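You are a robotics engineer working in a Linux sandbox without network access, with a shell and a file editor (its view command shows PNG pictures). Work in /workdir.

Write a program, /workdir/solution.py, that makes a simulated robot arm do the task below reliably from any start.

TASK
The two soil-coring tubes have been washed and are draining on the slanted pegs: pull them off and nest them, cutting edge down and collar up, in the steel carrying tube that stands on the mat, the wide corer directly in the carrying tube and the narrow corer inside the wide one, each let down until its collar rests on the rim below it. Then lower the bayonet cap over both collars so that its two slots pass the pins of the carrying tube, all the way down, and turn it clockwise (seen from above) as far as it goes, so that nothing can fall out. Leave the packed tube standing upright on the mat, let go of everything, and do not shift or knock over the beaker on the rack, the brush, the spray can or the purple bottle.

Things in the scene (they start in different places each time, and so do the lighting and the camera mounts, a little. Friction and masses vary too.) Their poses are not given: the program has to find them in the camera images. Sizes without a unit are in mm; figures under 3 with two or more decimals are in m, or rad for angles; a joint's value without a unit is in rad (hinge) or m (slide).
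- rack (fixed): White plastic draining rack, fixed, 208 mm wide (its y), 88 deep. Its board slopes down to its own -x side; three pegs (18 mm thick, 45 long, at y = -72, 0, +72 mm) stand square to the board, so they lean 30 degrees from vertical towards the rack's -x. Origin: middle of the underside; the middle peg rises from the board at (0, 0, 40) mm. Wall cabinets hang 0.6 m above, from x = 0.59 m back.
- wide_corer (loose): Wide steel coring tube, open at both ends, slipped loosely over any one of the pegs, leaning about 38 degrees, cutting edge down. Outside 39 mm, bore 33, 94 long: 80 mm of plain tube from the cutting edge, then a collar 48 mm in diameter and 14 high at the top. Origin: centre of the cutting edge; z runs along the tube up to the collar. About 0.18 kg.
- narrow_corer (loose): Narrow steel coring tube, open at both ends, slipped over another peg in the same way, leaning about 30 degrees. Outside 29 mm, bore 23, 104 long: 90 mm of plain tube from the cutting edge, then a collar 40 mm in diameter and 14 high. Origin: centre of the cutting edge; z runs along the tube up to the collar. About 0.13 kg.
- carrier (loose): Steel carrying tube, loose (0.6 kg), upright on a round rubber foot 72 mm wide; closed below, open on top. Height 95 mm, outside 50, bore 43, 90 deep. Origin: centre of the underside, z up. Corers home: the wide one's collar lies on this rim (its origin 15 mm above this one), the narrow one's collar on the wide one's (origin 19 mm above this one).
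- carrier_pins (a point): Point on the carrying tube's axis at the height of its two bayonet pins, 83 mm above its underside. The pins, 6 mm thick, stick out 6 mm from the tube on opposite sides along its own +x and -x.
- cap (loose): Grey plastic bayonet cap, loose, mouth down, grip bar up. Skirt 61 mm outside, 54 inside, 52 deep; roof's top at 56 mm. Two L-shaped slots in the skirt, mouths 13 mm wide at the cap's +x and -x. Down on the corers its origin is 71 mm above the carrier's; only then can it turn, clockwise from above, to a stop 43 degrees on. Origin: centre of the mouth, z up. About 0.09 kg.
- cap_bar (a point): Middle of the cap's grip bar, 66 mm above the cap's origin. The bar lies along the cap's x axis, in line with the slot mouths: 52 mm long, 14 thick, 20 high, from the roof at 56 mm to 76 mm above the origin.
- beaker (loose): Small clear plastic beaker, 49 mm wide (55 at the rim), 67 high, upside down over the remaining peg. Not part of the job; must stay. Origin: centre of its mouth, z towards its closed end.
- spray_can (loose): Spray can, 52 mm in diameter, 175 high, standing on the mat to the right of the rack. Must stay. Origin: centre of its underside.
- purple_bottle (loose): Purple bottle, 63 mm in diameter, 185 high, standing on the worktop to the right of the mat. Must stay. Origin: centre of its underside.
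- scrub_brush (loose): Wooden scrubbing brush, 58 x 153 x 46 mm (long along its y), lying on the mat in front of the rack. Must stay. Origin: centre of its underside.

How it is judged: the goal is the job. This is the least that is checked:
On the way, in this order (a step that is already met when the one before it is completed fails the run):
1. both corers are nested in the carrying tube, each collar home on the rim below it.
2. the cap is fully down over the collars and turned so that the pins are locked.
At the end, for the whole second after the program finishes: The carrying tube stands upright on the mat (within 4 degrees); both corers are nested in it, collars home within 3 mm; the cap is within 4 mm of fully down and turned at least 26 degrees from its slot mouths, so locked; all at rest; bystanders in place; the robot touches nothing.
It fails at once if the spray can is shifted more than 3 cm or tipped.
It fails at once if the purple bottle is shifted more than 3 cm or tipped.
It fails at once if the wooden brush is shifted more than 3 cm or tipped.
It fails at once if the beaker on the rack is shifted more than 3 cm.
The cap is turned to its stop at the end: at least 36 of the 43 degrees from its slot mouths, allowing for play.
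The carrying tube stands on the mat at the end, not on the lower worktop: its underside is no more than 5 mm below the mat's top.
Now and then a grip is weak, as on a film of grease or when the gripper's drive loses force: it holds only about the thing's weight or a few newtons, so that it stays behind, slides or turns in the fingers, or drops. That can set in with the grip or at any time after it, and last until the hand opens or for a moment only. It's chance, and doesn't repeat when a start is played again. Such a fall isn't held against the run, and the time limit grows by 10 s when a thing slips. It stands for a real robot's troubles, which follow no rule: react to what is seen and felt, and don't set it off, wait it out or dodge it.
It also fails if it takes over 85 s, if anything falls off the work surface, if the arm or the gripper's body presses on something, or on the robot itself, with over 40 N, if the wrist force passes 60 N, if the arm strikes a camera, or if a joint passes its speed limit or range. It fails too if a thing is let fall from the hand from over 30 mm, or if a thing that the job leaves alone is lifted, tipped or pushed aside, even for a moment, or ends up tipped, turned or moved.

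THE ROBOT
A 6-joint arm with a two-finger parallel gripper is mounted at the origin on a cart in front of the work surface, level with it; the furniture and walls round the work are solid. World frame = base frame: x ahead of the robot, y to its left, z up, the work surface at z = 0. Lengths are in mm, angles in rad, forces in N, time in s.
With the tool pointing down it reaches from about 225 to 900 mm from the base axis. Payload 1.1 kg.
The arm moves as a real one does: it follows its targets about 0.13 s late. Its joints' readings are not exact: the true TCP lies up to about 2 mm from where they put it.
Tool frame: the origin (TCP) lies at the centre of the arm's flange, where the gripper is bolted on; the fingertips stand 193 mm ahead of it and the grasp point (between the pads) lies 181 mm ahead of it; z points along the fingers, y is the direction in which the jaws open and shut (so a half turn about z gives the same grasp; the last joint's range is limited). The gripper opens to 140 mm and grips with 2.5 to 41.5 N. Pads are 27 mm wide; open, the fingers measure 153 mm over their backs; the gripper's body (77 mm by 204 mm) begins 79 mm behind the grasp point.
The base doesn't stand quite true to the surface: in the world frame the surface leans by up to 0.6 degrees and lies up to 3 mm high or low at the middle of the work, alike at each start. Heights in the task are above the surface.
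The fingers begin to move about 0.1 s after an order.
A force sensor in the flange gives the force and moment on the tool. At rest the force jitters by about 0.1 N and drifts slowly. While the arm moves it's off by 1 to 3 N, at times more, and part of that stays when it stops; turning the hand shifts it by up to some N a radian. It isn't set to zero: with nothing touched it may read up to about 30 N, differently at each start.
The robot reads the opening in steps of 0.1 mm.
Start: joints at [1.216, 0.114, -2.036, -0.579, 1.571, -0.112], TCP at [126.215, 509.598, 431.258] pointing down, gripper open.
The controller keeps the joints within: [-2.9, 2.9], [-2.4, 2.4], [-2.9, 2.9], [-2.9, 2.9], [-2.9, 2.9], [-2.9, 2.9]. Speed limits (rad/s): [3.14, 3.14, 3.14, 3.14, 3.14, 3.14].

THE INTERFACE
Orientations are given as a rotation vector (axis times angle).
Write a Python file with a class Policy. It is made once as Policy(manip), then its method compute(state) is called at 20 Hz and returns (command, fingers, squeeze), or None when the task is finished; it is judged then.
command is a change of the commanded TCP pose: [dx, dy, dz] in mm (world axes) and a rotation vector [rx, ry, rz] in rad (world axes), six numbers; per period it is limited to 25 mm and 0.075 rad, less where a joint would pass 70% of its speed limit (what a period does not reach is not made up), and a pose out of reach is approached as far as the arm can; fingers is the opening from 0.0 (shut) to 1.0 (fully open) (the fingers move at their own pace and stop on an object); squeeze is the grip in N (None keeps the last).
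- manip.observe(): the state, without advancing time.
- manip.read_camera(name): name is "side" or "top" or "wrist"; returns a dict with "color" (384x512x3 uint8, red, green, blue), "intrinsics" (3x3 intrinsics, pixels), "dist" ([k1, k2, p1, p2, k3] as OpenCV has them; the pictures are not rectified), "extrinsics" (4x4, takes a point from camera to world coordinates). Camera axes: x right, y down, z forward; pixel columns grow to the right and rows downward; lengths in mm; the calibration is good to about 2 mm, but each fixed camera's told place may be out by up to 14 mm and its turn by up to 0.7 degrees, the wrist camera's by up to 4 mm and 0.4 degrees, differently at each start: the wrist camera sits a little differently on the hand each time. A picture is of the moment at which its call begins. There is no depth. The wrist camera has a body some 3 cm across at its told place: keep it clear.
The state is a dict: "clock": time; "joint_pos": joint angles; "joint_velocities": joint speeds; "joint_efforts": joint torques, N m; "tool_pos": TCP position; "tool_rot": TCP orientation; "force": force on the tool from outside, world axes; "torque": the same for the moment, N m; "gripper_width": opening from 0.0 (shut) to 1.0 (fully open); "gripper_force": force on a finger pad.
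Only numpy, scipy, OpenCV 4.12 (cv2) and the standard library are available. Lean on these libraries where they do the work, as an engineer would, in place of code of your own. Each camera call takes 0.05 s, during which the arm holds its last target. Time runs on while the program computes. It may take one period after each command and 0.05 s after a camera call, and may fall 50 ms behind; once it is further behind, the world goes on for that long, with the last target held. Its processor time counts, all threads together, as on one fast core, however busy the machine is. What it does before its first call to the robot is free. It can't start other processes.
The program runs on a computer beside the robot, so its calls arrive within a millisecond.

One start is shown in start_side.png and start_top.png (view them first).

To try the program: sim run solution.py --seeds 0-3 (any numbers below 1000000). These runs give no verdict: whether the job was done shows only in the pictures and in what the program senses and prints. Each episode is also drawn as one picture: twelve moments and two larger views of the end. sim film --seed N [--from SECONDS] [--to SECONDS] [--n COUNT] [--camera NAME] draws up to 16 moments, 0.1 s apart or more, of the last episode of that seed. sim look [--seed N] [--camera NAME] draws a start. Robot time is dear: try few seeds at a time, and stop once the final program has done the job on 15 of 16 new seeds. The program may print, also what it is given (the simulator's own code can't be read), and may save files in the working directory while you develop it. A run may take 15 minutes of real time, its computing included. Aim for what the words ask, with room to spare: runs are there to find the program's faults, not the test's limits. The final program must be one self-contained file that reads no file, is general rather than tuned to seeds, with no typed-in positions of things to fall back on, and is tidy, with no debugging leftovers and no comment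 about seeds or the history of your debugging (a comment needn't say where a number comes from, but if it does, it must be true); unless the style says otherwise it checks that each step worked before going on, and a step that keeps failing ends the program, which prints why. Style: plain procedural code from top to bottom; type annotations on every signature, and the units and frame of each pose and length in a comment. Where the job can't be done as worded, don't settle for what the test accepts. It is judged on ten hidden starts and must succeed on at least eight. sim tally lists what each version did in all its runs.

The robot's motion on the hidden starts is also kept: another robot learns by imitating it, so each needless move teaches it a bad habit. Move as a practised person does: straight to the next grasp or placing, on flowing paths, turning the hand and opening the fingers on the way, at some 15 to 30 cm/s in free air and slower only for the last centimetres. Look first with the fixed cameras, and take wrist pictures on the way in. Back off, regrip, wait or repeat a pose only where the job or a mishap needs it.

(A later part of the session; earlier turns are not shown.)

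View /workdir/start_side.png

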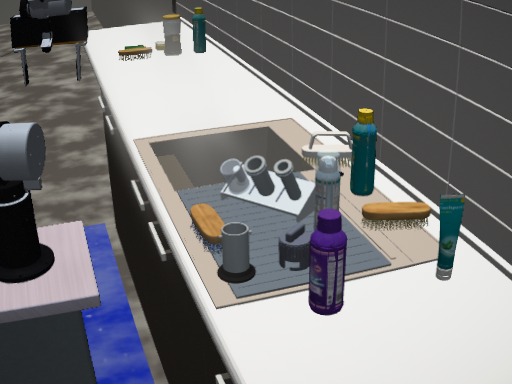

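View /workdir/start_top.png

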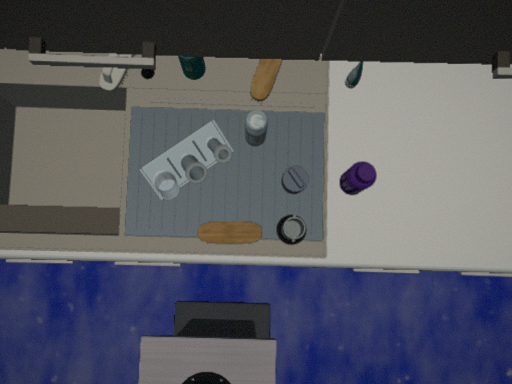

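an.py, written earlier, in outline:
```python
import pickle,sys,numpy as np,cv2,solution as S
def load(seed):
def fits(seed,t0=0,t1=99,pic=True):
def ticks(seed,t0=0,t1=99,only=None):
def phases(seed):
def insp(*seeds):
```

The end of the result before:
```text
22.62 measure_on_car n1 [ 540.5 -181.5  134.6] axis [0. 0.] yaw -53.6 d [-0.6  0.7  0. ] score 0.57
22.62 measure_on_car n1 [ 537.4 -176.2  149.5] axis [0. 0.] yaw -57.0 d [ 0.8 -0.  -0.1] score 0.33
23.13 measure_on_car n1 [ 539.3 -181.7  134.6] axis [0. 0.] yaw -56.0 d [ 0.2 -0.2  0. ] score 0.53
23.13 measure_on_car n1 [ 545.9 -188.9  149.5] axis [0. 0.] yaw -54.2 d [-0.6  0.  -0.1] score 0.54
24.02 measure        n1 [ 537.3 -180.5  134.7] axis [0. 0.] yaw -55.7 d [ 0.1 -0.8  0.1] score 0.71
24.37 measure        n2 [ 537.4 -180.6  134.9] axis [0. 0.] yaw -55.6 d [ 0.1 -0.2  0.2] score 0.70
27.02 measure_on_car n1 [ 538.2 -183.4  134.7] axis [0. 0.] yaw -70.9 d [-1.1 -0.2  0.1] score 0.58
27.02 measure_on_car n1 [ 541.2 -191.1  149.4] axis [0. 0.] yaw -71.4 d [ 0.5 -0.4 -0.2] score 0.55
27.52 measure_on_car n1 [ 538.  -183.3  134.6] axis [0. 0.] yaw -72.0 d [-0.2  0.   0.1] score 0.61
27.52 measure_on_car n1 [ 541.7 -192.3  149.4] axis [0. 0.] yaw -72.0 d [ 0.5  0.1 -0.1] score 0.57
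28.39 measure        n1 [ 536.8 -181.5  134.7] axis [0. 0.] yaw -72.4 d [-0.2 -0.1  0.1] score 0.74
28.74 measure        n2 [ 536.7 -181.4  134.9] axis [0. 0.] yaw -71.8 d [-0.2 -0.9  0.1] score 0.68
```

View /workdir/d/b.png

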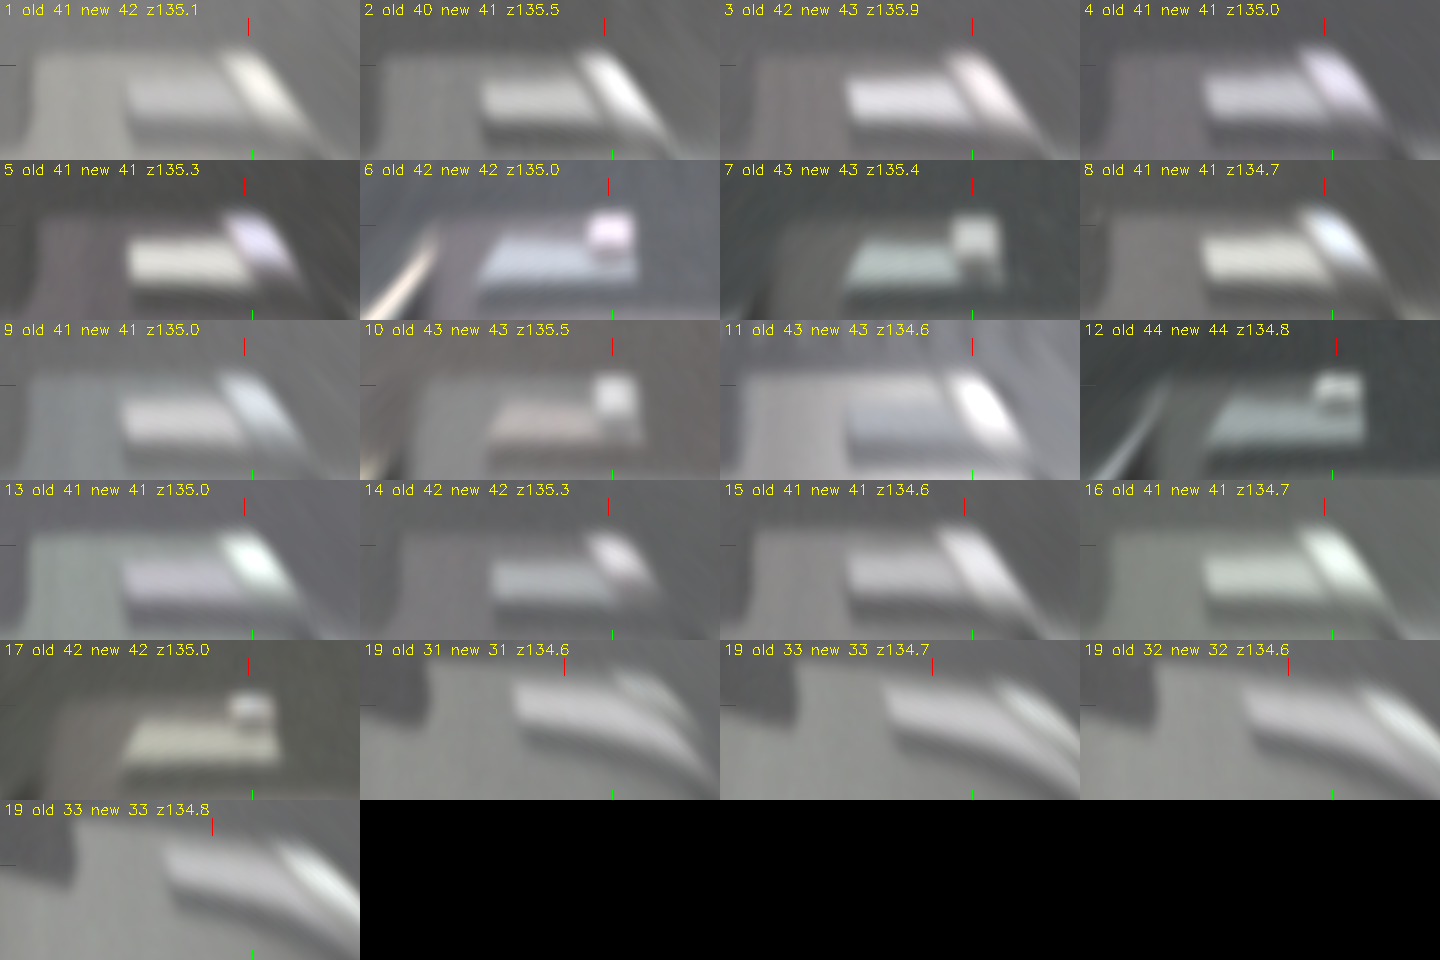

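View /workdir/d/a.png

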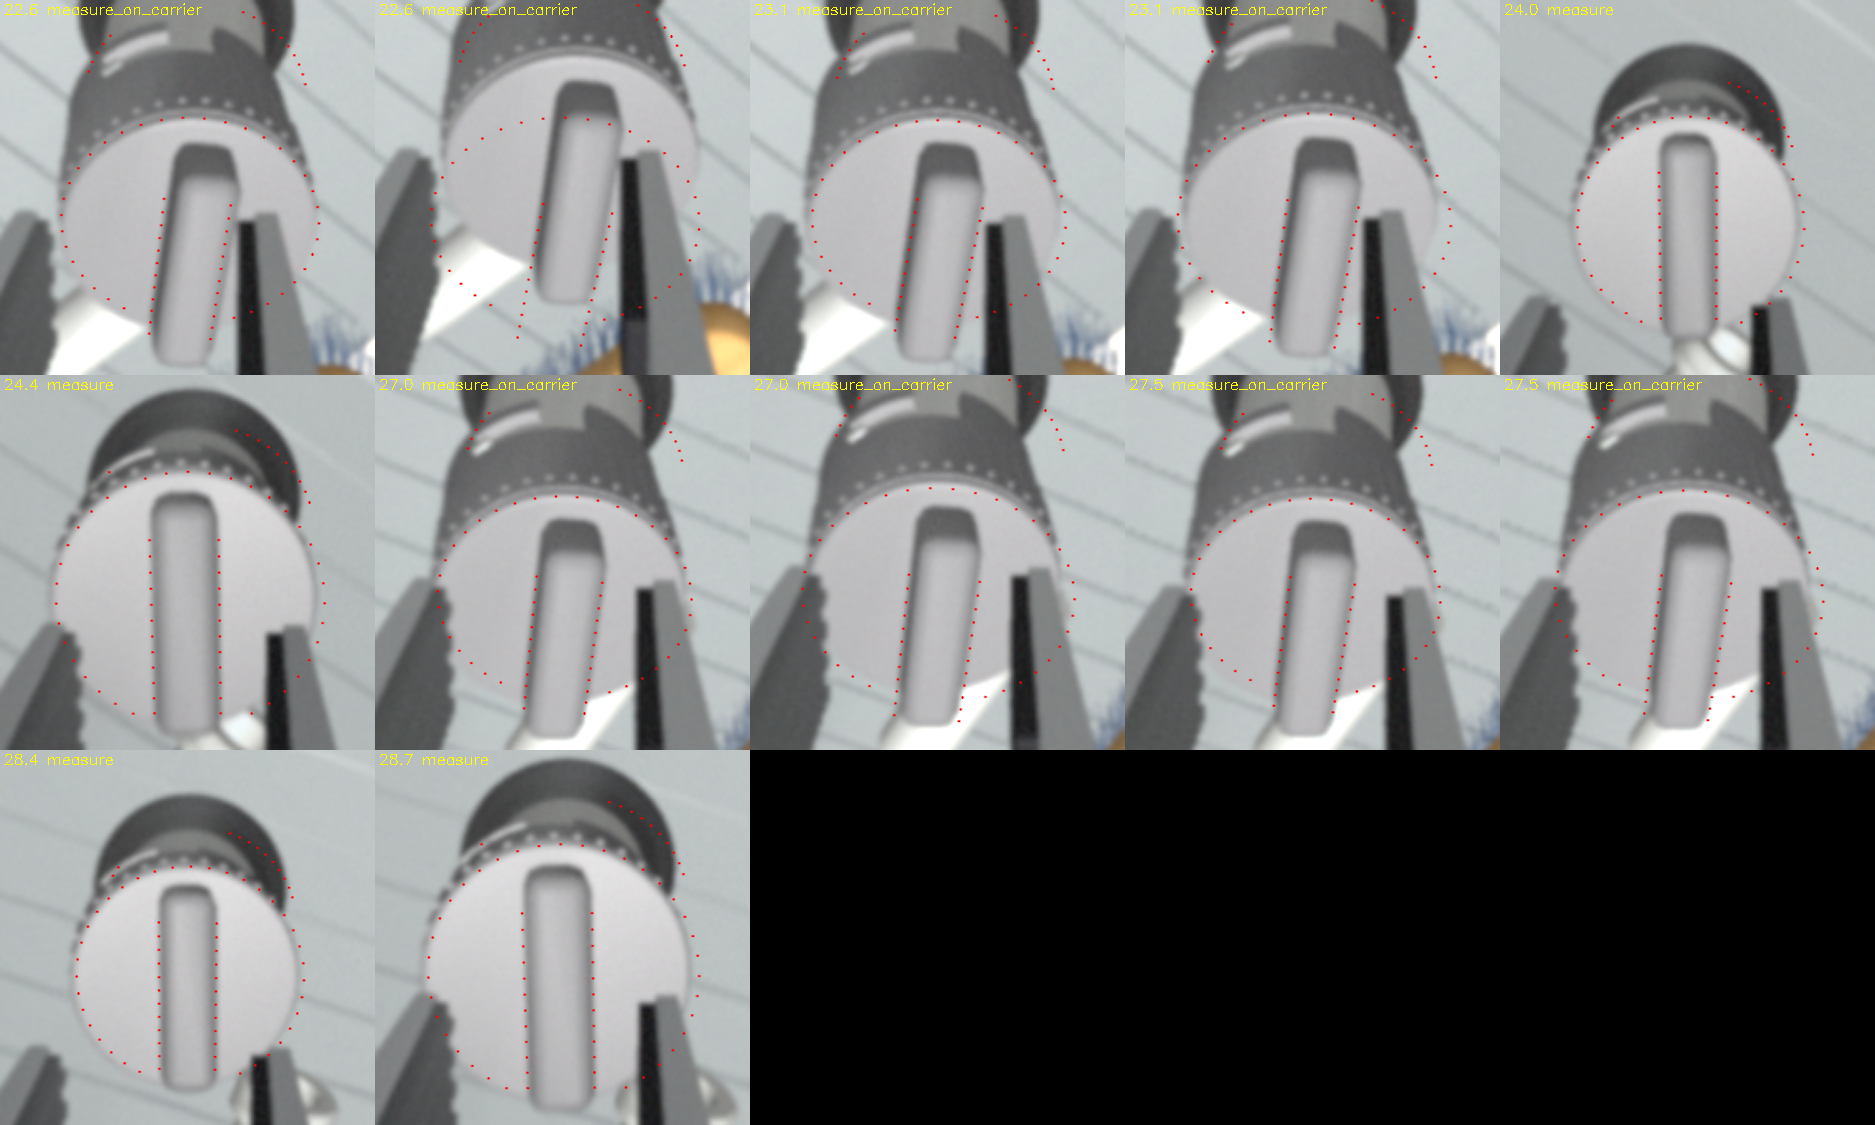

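```bash
cd /workdir && python3 an.py phases 19 | sed -n 9,24p; python3 an.py fits 19 11 18; python3 an.py phases 18
```

View /workdir/d/a.png

View /workdir/pics/film_48_19.png

View /workdir/pics/film_48_18.png

```text
 8.62 job/pack/pack/release_corer/glide/follow 0 ms [ 539.9 -173.5  117. ] [-0.3 -0.3  6.3] w 51.4
 9.12 job/pack/pack/pick/follow 51 ms [ 537.6 -169.6  199.3] [-0.  -0.6  6.3] w 64.7
10.62 job/pack/pack/pick/glide/follow 31 ms [435.1 112.4 186.5] [ 17.7 -24.2   6.2] w 58.1
11.43 job/pack/pack/pick/close_on/pause 0 ms [459.7 131.4 134.8] [ 17.7 -24.2   6.2] w 58.1
11.72 job/pack/pack/lift/glide/follow 2 ms [459.2 131.  135.8] [ 17.7 -24.2   6.2] w 38.8
12.18 job/pack/pack/put_in/follow 49 ms [431.6 106.3 199.3] [ 17.5 -23.9   6.1] w 38.8
13.12 job/pack/pack/find_again/glide/follow 5 ms [ 504.6 -101.2  270.2] [ 4.8 -6.8 -4.6] w 29.2
13.93 job/pack/pack/find_again/pause 0 ms [ 512.9 -120.4  276.9] [ 3.6 -5.1 -5.7] w 56.7
14.22 job/pack/pack/pick/follow 95 ms [ 509.9 -122.9  274.3] [ 3.5 -4.9 -6.5] w 56.7
15.22 job/pack/pack/pick/glide/follow 29 ms [ 422.9 -192.5  137.6] [ -0.   -0.  -30.9] w 32.0
15.97 job/pack/pack/pick/close_on/pause 0 ms [ 417.1 -193.4   78.8] [ -0.    0.  -33.9] w 32.0
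16.27 job/pack/pack/lift/glide/follow 1 ms [ 417.1 -193.4   79.9] [ -0.    0.  -33.9] w 13.9
16.77 job/pack/pack/put_in/follow 30 ms [ 421.2 -192.7  161.8] [ -0.  -0. -33.] w 13.9
17.43 job/pack/pack/put_in/glide/follow 25 ms [ 528.2 -174.1  230.6] [-0.1 -0.2 -7.7] w 13.9
18.02 job/pack/pack/put_in/lower 32 ms [ 539.7 -173.1  206.4] [-0.1 -0.2 -5.5] w 13.9
19.82 job/pack/pack/lock 0 ms [ 539.2 -173.3  147.1] [-0.1 -0.2 -5.6] w 13.9
11.03 measure        n2 [459.7 131.4 134.8] axis [-23.7 -17.2] yaw 36.2 d [ 0.2 -0.1 -0.6] score 0.93
12.22 measure_held   n1 [ -1.8  -0.1 181.8] axis [ 0.2 -0. ] yaw -30.0 d [ 0.6 -0.3 -0.4] score 0.94
14.28 measure_on_car n1 [ 546.2 -169.8  130.5] axis [0. 0.] yaw 0.0 d [ 0.7  0.1 -0. ] score 0.59
14.28 measure_on_car n1 [ 547.1 -169.4  140.5] axis [0. 0.] yaw 0.0 d [ 0.1  0.5 -0. ] score 0.60
14.32 note_packed    n1 [ 537.6 -172.6  102.5] axis [0. 0.] yaw 0.0 d [ 1.1 -0.7  0. ] score 0.90
14.32 measure_pins   n2 [ 537.7 -173.6  102.5] axis [0. 0.] yaw -5.4 d [ 0.1  0.  -0. ] score 0.67
15.28 measure        n1 [ 416.7 -193.6   63.6] axis [0. 0.] yaw -33.6 d [0.8 0.5 0.1] score 0.86
15.62 measure        n2 [ 417.1 -193.4   63.8] axis [0. 0.] yaw -33.9 d [-0.6  0.2  0.2] score 0.90
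16.82 measure_held   n1 [ -0.3   0.1 197.1] axis [0.2 0.1] yaw -0.0 d [ 0.1  0.1 -0. ] score 0.88
17.48 measure_held   n1 [ -0.3   0.2 197.2] axis [0.2 0.1] yaw -0.0 d [-0.   0.1  0. ] score 0.87
17.48 measure_socket n1 [ 540.1 -173.9  102.5] axis [0. 0.] yaw -5.4 d [0.5 0.6 0. ] score 0.44
 0.00 job/pack/pack/pick/follow 887 ms [126.2 508.5 249.6] [-0.1  0.  76. ] w 140.0
 4.03 job/pack/pack/pick/glide/follow 48 ms [505.1 -18.6 199.4] [ 18.8 -25.7   6.1] w 66.0
 5.03 job/pack/pack/pick/close_on/pause 0 ms [543.1   2.8 123.7] [ 17.9 -23.8   6.2] w 66.0
 5.33 job/pack/pack/lift/glide/follow 1 ms [542.6   2.5 124.8] [ 17.9 -23.8   6.2] w 46.7
 5.78 job/pack/pack/put_in/follow 52 ms [512.4 -23.2 188.3] [ 17.6 -23.4   5.6] w 46.7
 6.67 job/pack/pack/find_again/glide/follow 2 ms [ 432.3 -208.6  244.2] [  1.4  -2.9 -20.8] w 37.1
 6.92 job/pack/pack/find_again/pause 0 ms [ 427.1 -222.3  248.5] [  0.2  -1.3 -22.9] w 40.1
 7.22 job/pack/pack/find_again/follow 43 ms [ 426.5 -219.9  248.5] [  0.2  -1.2 -22.6] w 64.7
 9.72 job/pack/pack/find_again/pause 0 ms [306.3 287.3 260. ] [ 0.   0.  43.2] w 64.7
10.03 job/pack/pack/pick/follow 540 ms [306.5 286.8 260. ] [-0. -0. 43.] w 64.7
13.04 job/pack/pack/pick/glide/follow 59 ms [ 498.4 -220.1   93.3] [ -8.9  -1.8 -78.6] w 66.0
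```

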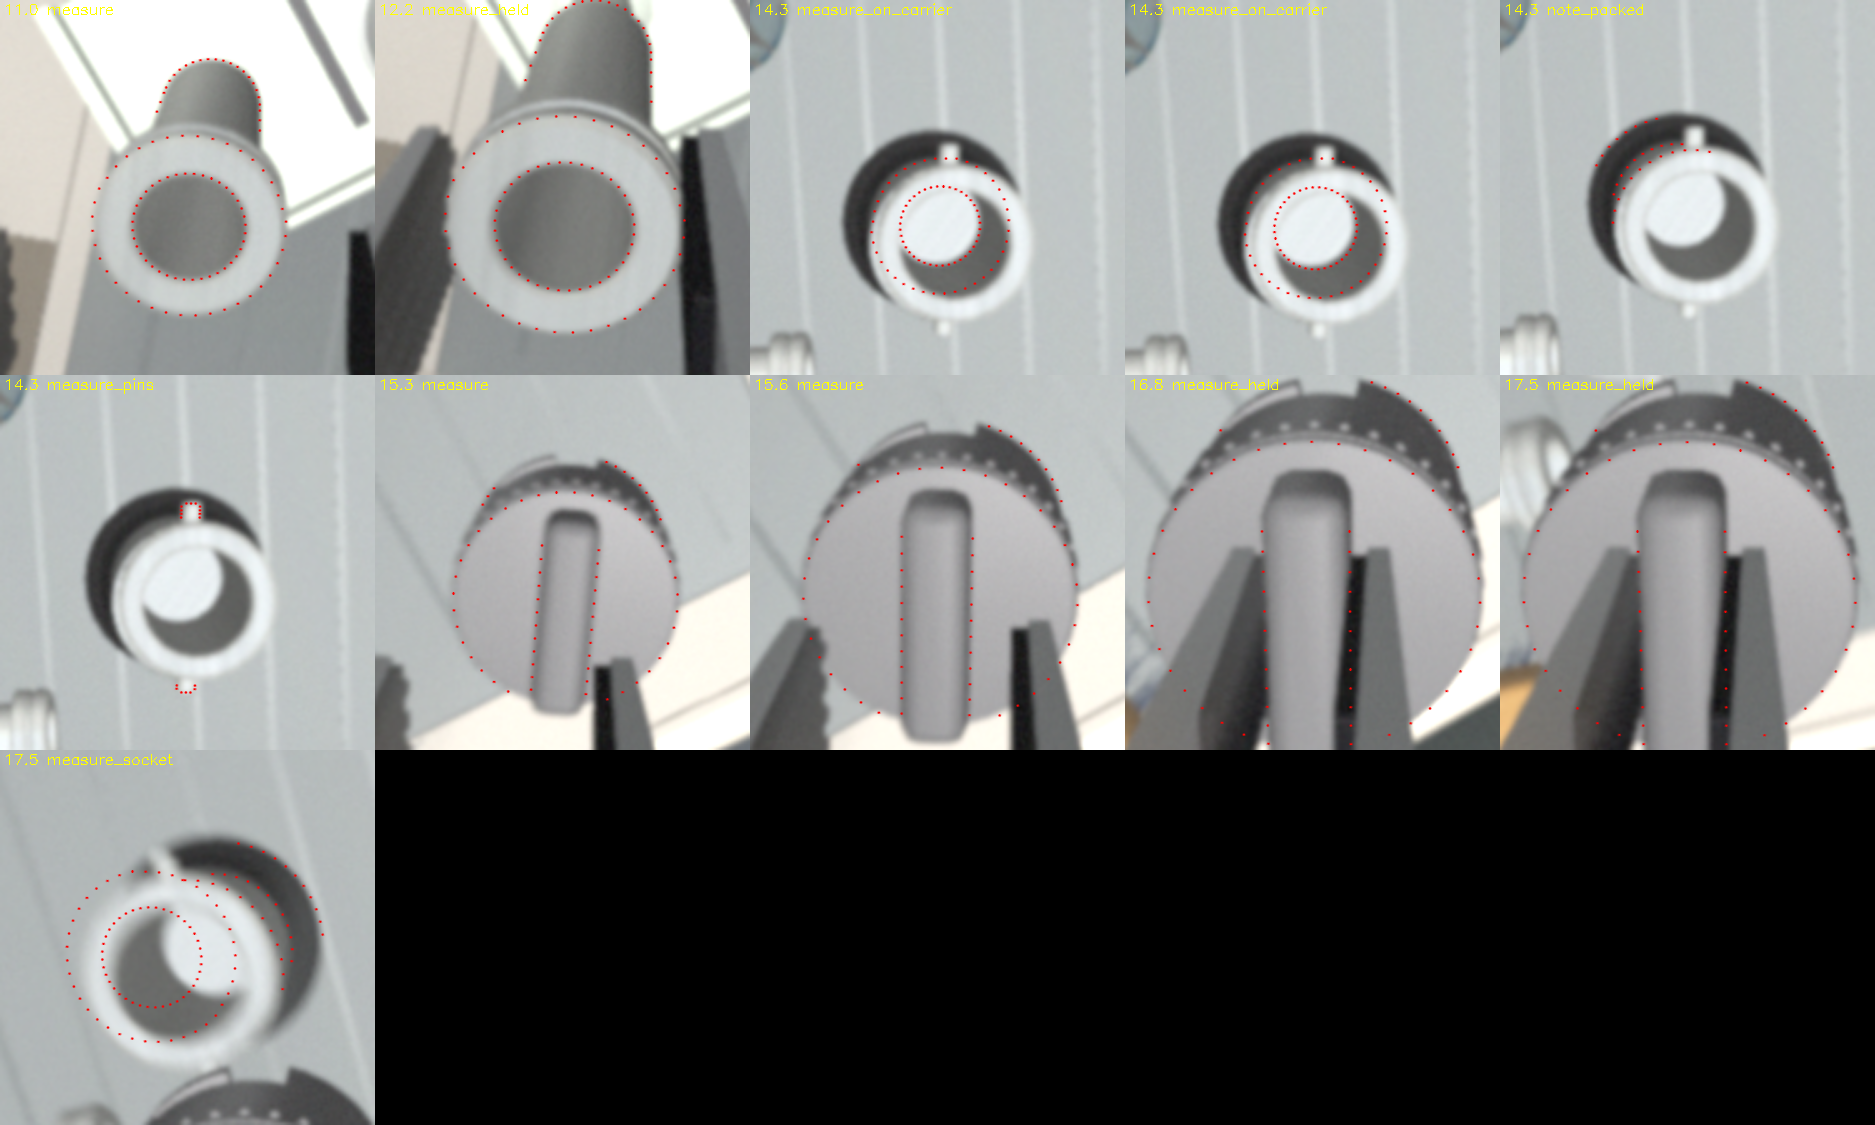

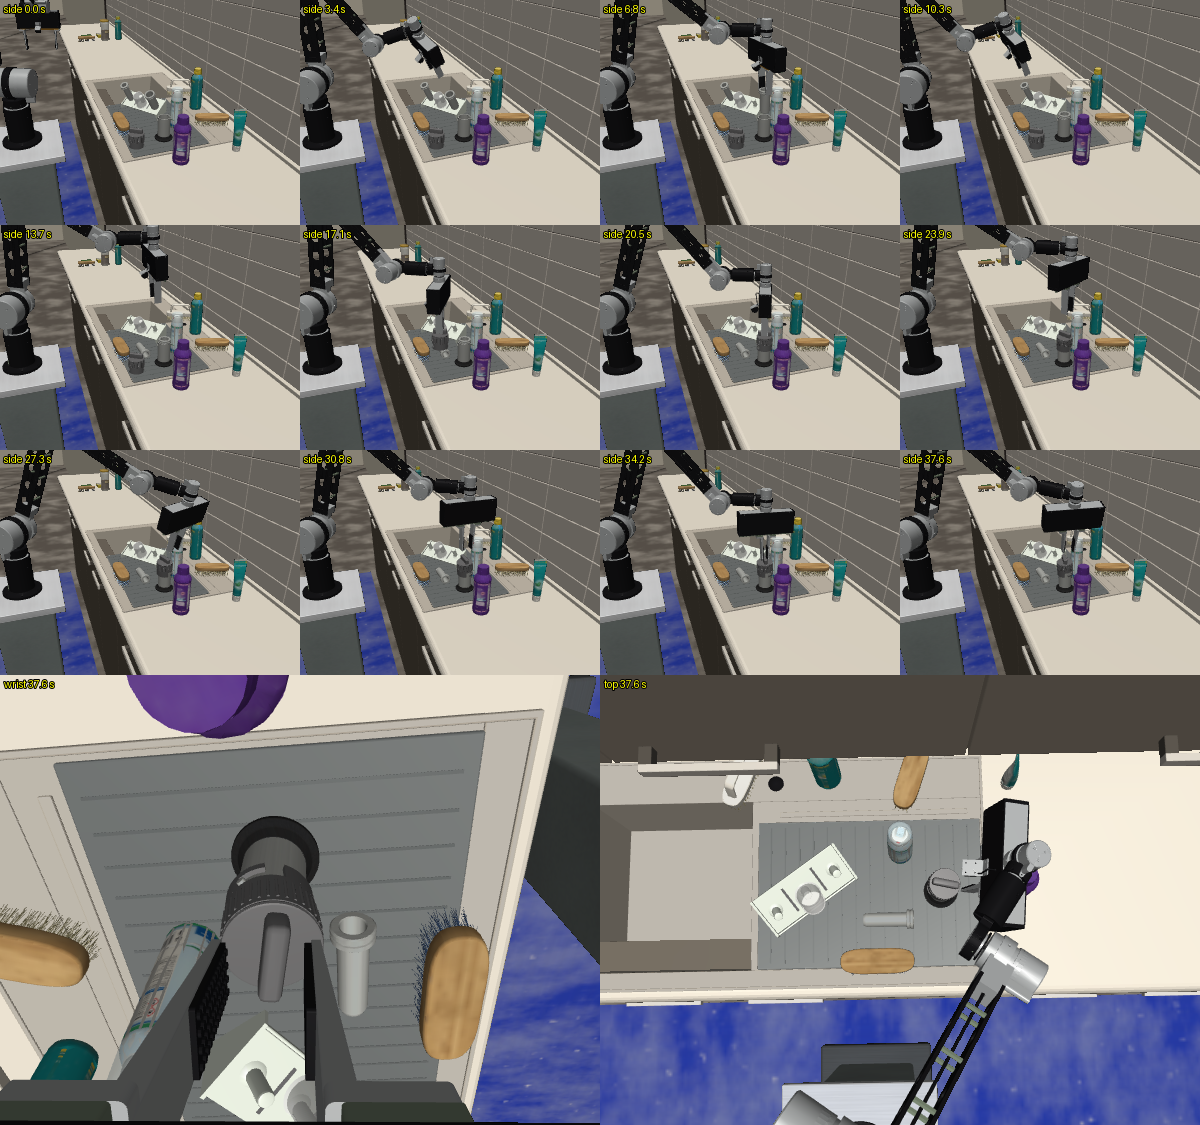

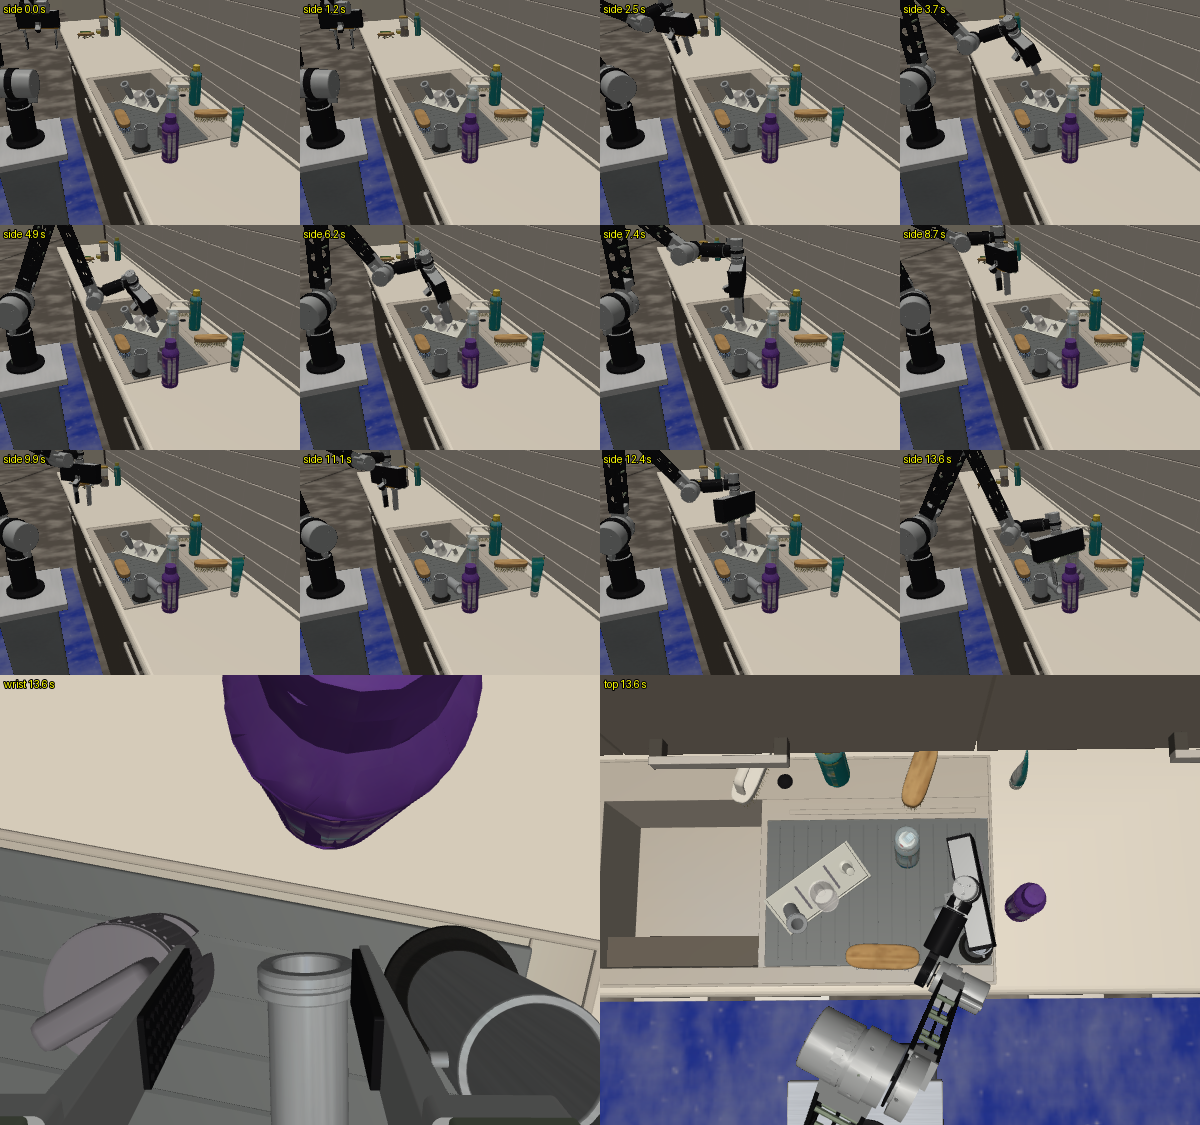

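```bash
cd /workdir && python3 - <<'P'
import an,numpy as np
for s in range(0,21):
    print(s,[ '%.1f:%.2f(z%.0f)'%(l[2],l[6],l[4][2,3]) for l in an.load(s) if l[0]=='fit' and l[1]=='measure_on_carrier' and len(l)>6][:7],[ (l[1][0],round(l[4])) for l in an.load(s) if l[0]=='grip'])
P
python3 an.py fits 18 7 14; python3 an.py ticks 18 12.9 14
```

View /workdir/d/a.png

```text
0 [] []
1 [] [('w', 0), ('n', 0), ('c', 0)]
2 [] [('w', 0), ('n', 0), ('c', 9)]
3 [] [('w', 0), ('n', 0), ('c', 0)]
4 ['9.6:0.79(z116)', '16.7:0.81(z130)', '24.9:0.78(z135)'] [('w', 0), ('n', 0), ('c', 0)]
5 ['9.6:0.75(z117)', '16.9:0.82(z131)', '25.6:0.88(z135)'] [('w', 0), ('n', 0), ('c', 10)]
6 ['9.5:0.80(z117)', '16.2:0.81(z131)', '24.9:0.81(z135)'] [('w', 0), ('n', 0), ('c', 1)]
7 ['9.7:0.81(z116)', '17.0:0.81(z130)', '25.9:0.86(z135)'] [('w', 0), ('n', 0), ('c', 4)]
8 ['9.7:0.86(z116)', '16.3:0.89(z130)', '25.9:0.82(z135)'] [('w', 0), ('n', 0), ('c', 0)]
9 ['9.5:0.85(z117)', '16.1:0.86(z131)', '24.5:0.81(z135)'] [('w', 0), ('n', 0), ('c', 0)]
10 ['9.2:0.83(z117)', '15.8:0.86(z131)', '24.1:0.82(z135)'] [('w', 0), ('n', 0), ('c', 13)]
11 ['9.9:0.89(z117)', '17.2:0.89(z131)', '25.4:0.67(z135)'] [('w', 0), ('n', 0), ('c', 0)]
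12 ['9.5:0.79(z116)', '16.8:0.81(z131)', '25.6:0.77(z135)'] [('w', 0), ('n', 0), ('c', 8)]
13 ['10.0:0.86(z117)', '17.1:0.88(z131)', '25.5:0.74(z135)'] [('w', 0), ('n', 0), ('c', 0)]
14 ['9.2:0.82(z117)', '15.6:0.83(z131)', '24.5:0.86(z135)'] [('w', 0), ('n', 4), ('c', 2)]
15 ['9.5:0.81(z117)', '16.2:0.81(z131)', '24.5:0.79(z135)'] [('w', 0), ('n', 0), ('c', 0)]
16 ['10.9:0.77(z117)', '23.4:0.68(z140)', '24.0:0.78(z130)', '32.1:0.82(z135)'] [('w', 0), ('n', 0), ('c', 0)]
17 ['9.6:0.88(z117)', '9.6:0.67(z127)', '16.5:0.85(z131)', '16.5:0.82(z141)', '22.0:0.33(z135)', '22.0:0.37(z150)', '30.3:0.76(z135)'] [('w', 0), ('n', 0), ('c', 0), ('c', 0)]
18 ['7.3:0.38(z116)', '7.3:0.43(z142)'] [('w', 0), ('w', 24)]
19 ['9.2:0.85(z117)', '9.2:0.72(z126)', '14.3:0.59(z131)', '14.3:0.60(z141)', '22.6:0.57(z135)', '22.6:0.33(z149)', '23.1:0.53(z135)'] [('w', 0), ('n', 0), ('c', 0), ('c', 3), ('c', 3), ('c', 3)]
20 [] [('w', 0)]
 7.28 measure_on_car n1 [ 431.1 -236.8  116.5] axis [0. 0.] yaw 0.0 d [ 0.3 -0.4 -0. ] score 0.38
 7.28 measure_on_car n1 [ 433.8 -235.3  141.5] axis [0. 0.] yaw 0.0 d [-0.1 -0.4  0. ] score 0.43
 7.28 measure        n1 [533.1  -7.2 123.7] axis [-32.3 -23.5] yaw 36.0 d [0. 0. 0.] score 0.00
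13.09 measure        n1 [ 499.9 -239.4   30.6] axis [  9.3 -80. ] yaw -81.0 d [ 0.6 -0.4 -0.9] score 0.60
13.44 measure        n2 [ 500.7 -238.9   27.9] axis [  9.9 -79.6] yaw -81.1 d [-0.1  0.5 -2.7] score 0.78
12.94 [ 492.9 -203.4  138.2] [ -8.7  -1.8 -75.6] cmd- [  5.  -12.5 -23.3] F [ -5.8 -14.6   1.7] M [  3.4   2.  -16.7] w 66.0 g 0 pack/pack/pick/follow 0
12.99 [ 494.5 -207.9  132. ] [ -8.8  -1.8 -76.5] cmd- [  3.8  -9.3 -24. ] F [ -5.3 -15.7   2.3] M [  2.5   1.3 -17.2] w 66.0 g 0 pack/pack/pick/follow 0
13.04 [ 495.8 -211.6  125.6] [ -8.8  -1.8 -77.2] cmd- [  2.6  -8.5 -32.4] F [ -5.2 -15.9   1.8] M [  2.1   1.7 -18.3] w 66.0 g 0 pack/pack/pick/glide/follow 59
13.14 [ 496.9 -216.   113.2] [ -8.8  -1.7 -77.9] cmd- [  1.4  -5.9 -27.6] F [ -5.6 -15.2   1. ] M [  5.6   4.7 -19.9] w 66.0 g 0 pack/pack/pick/glide/follow 0
13.19 [ 498.1 -217.8  108.2] [ -9.   -1.9 -78.1] cmd- [  0.   -5.8 -30. ] F [ -3.6 -15.    2.3] M [  5.1   3.1 -17.8] w 66.0 g 0 pack/pack/pick/glide/follow 0
13.24 [ 499.3 -220.   101.4] [ -9.1  -2.  -78.5] cmd- [ -1.3  -5.2 -30. ] F [ -3.3 -15.7   2.4] M [  3.7  -0.5 -19.1] w 66.0 g 0 pack/pack/pick/glide/follow 0
13.29 [ 499.2 -221.8   92.8] [ -9.2  -1.9 -79. ] cmd- [ -1.4  -4.7 -27.4] F [ -3.6 -15.4   1.8] M [  4.    5.3 -20.4] w 66.0 g 0 pack/pack/pick/glide/follow 0
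13.34 [ 498.7 -223.3   84.4] [ -9.3  -1.8 -79.5] cmd- [ -0.8  -4.1 -23.8] F [ -4.2 -14.9   1.6] M [  5.8   2.2 -20.6] w 66.0 g 0 pack/pack/pick/glide/follow 0
13.39 [ 498.3 -224.8   76.8] [ -9.4  -1.6 -80. ] cmd- [ -0.1  -4.1 -25.6] F [ -8.4 -13.4   7.2] M [ 27.2  19.  -20.5] w 66.0 g 5 pack/pack/pick/glide/follow 30
13.49 [ 505.7 -230.8   74.6] [-10.3  -3.1 -80.6] cmd- [ -7.2   1.2 -28.3] F [-12.4 -10.5  41.8] M [ 11.8 -22.4 -14.9] w 65.9 g 20 pack/pack/pick/glide/follow 0
13.54 [ 508.6 -233.    74.1] [-10.6  -3.6 -80.8] cmd- [ -9.9   2.8 -32.4] F [-15.3 -10.1  51.8] M [  2.8 -28.7 -16.5] w 65.9 g 25 pack/pack/pick/glide/follow 0
13.59 [ 512.2 -235.7   73.4] [-11.   -4.3 -80.9] cmd- [-13.3   5.  -36. ] F [-17.5  -8.   65.5] M [-15.1 -59.3 -15.9] w 65.9 g 32 pack/pack/pick/glide/follow 0
```

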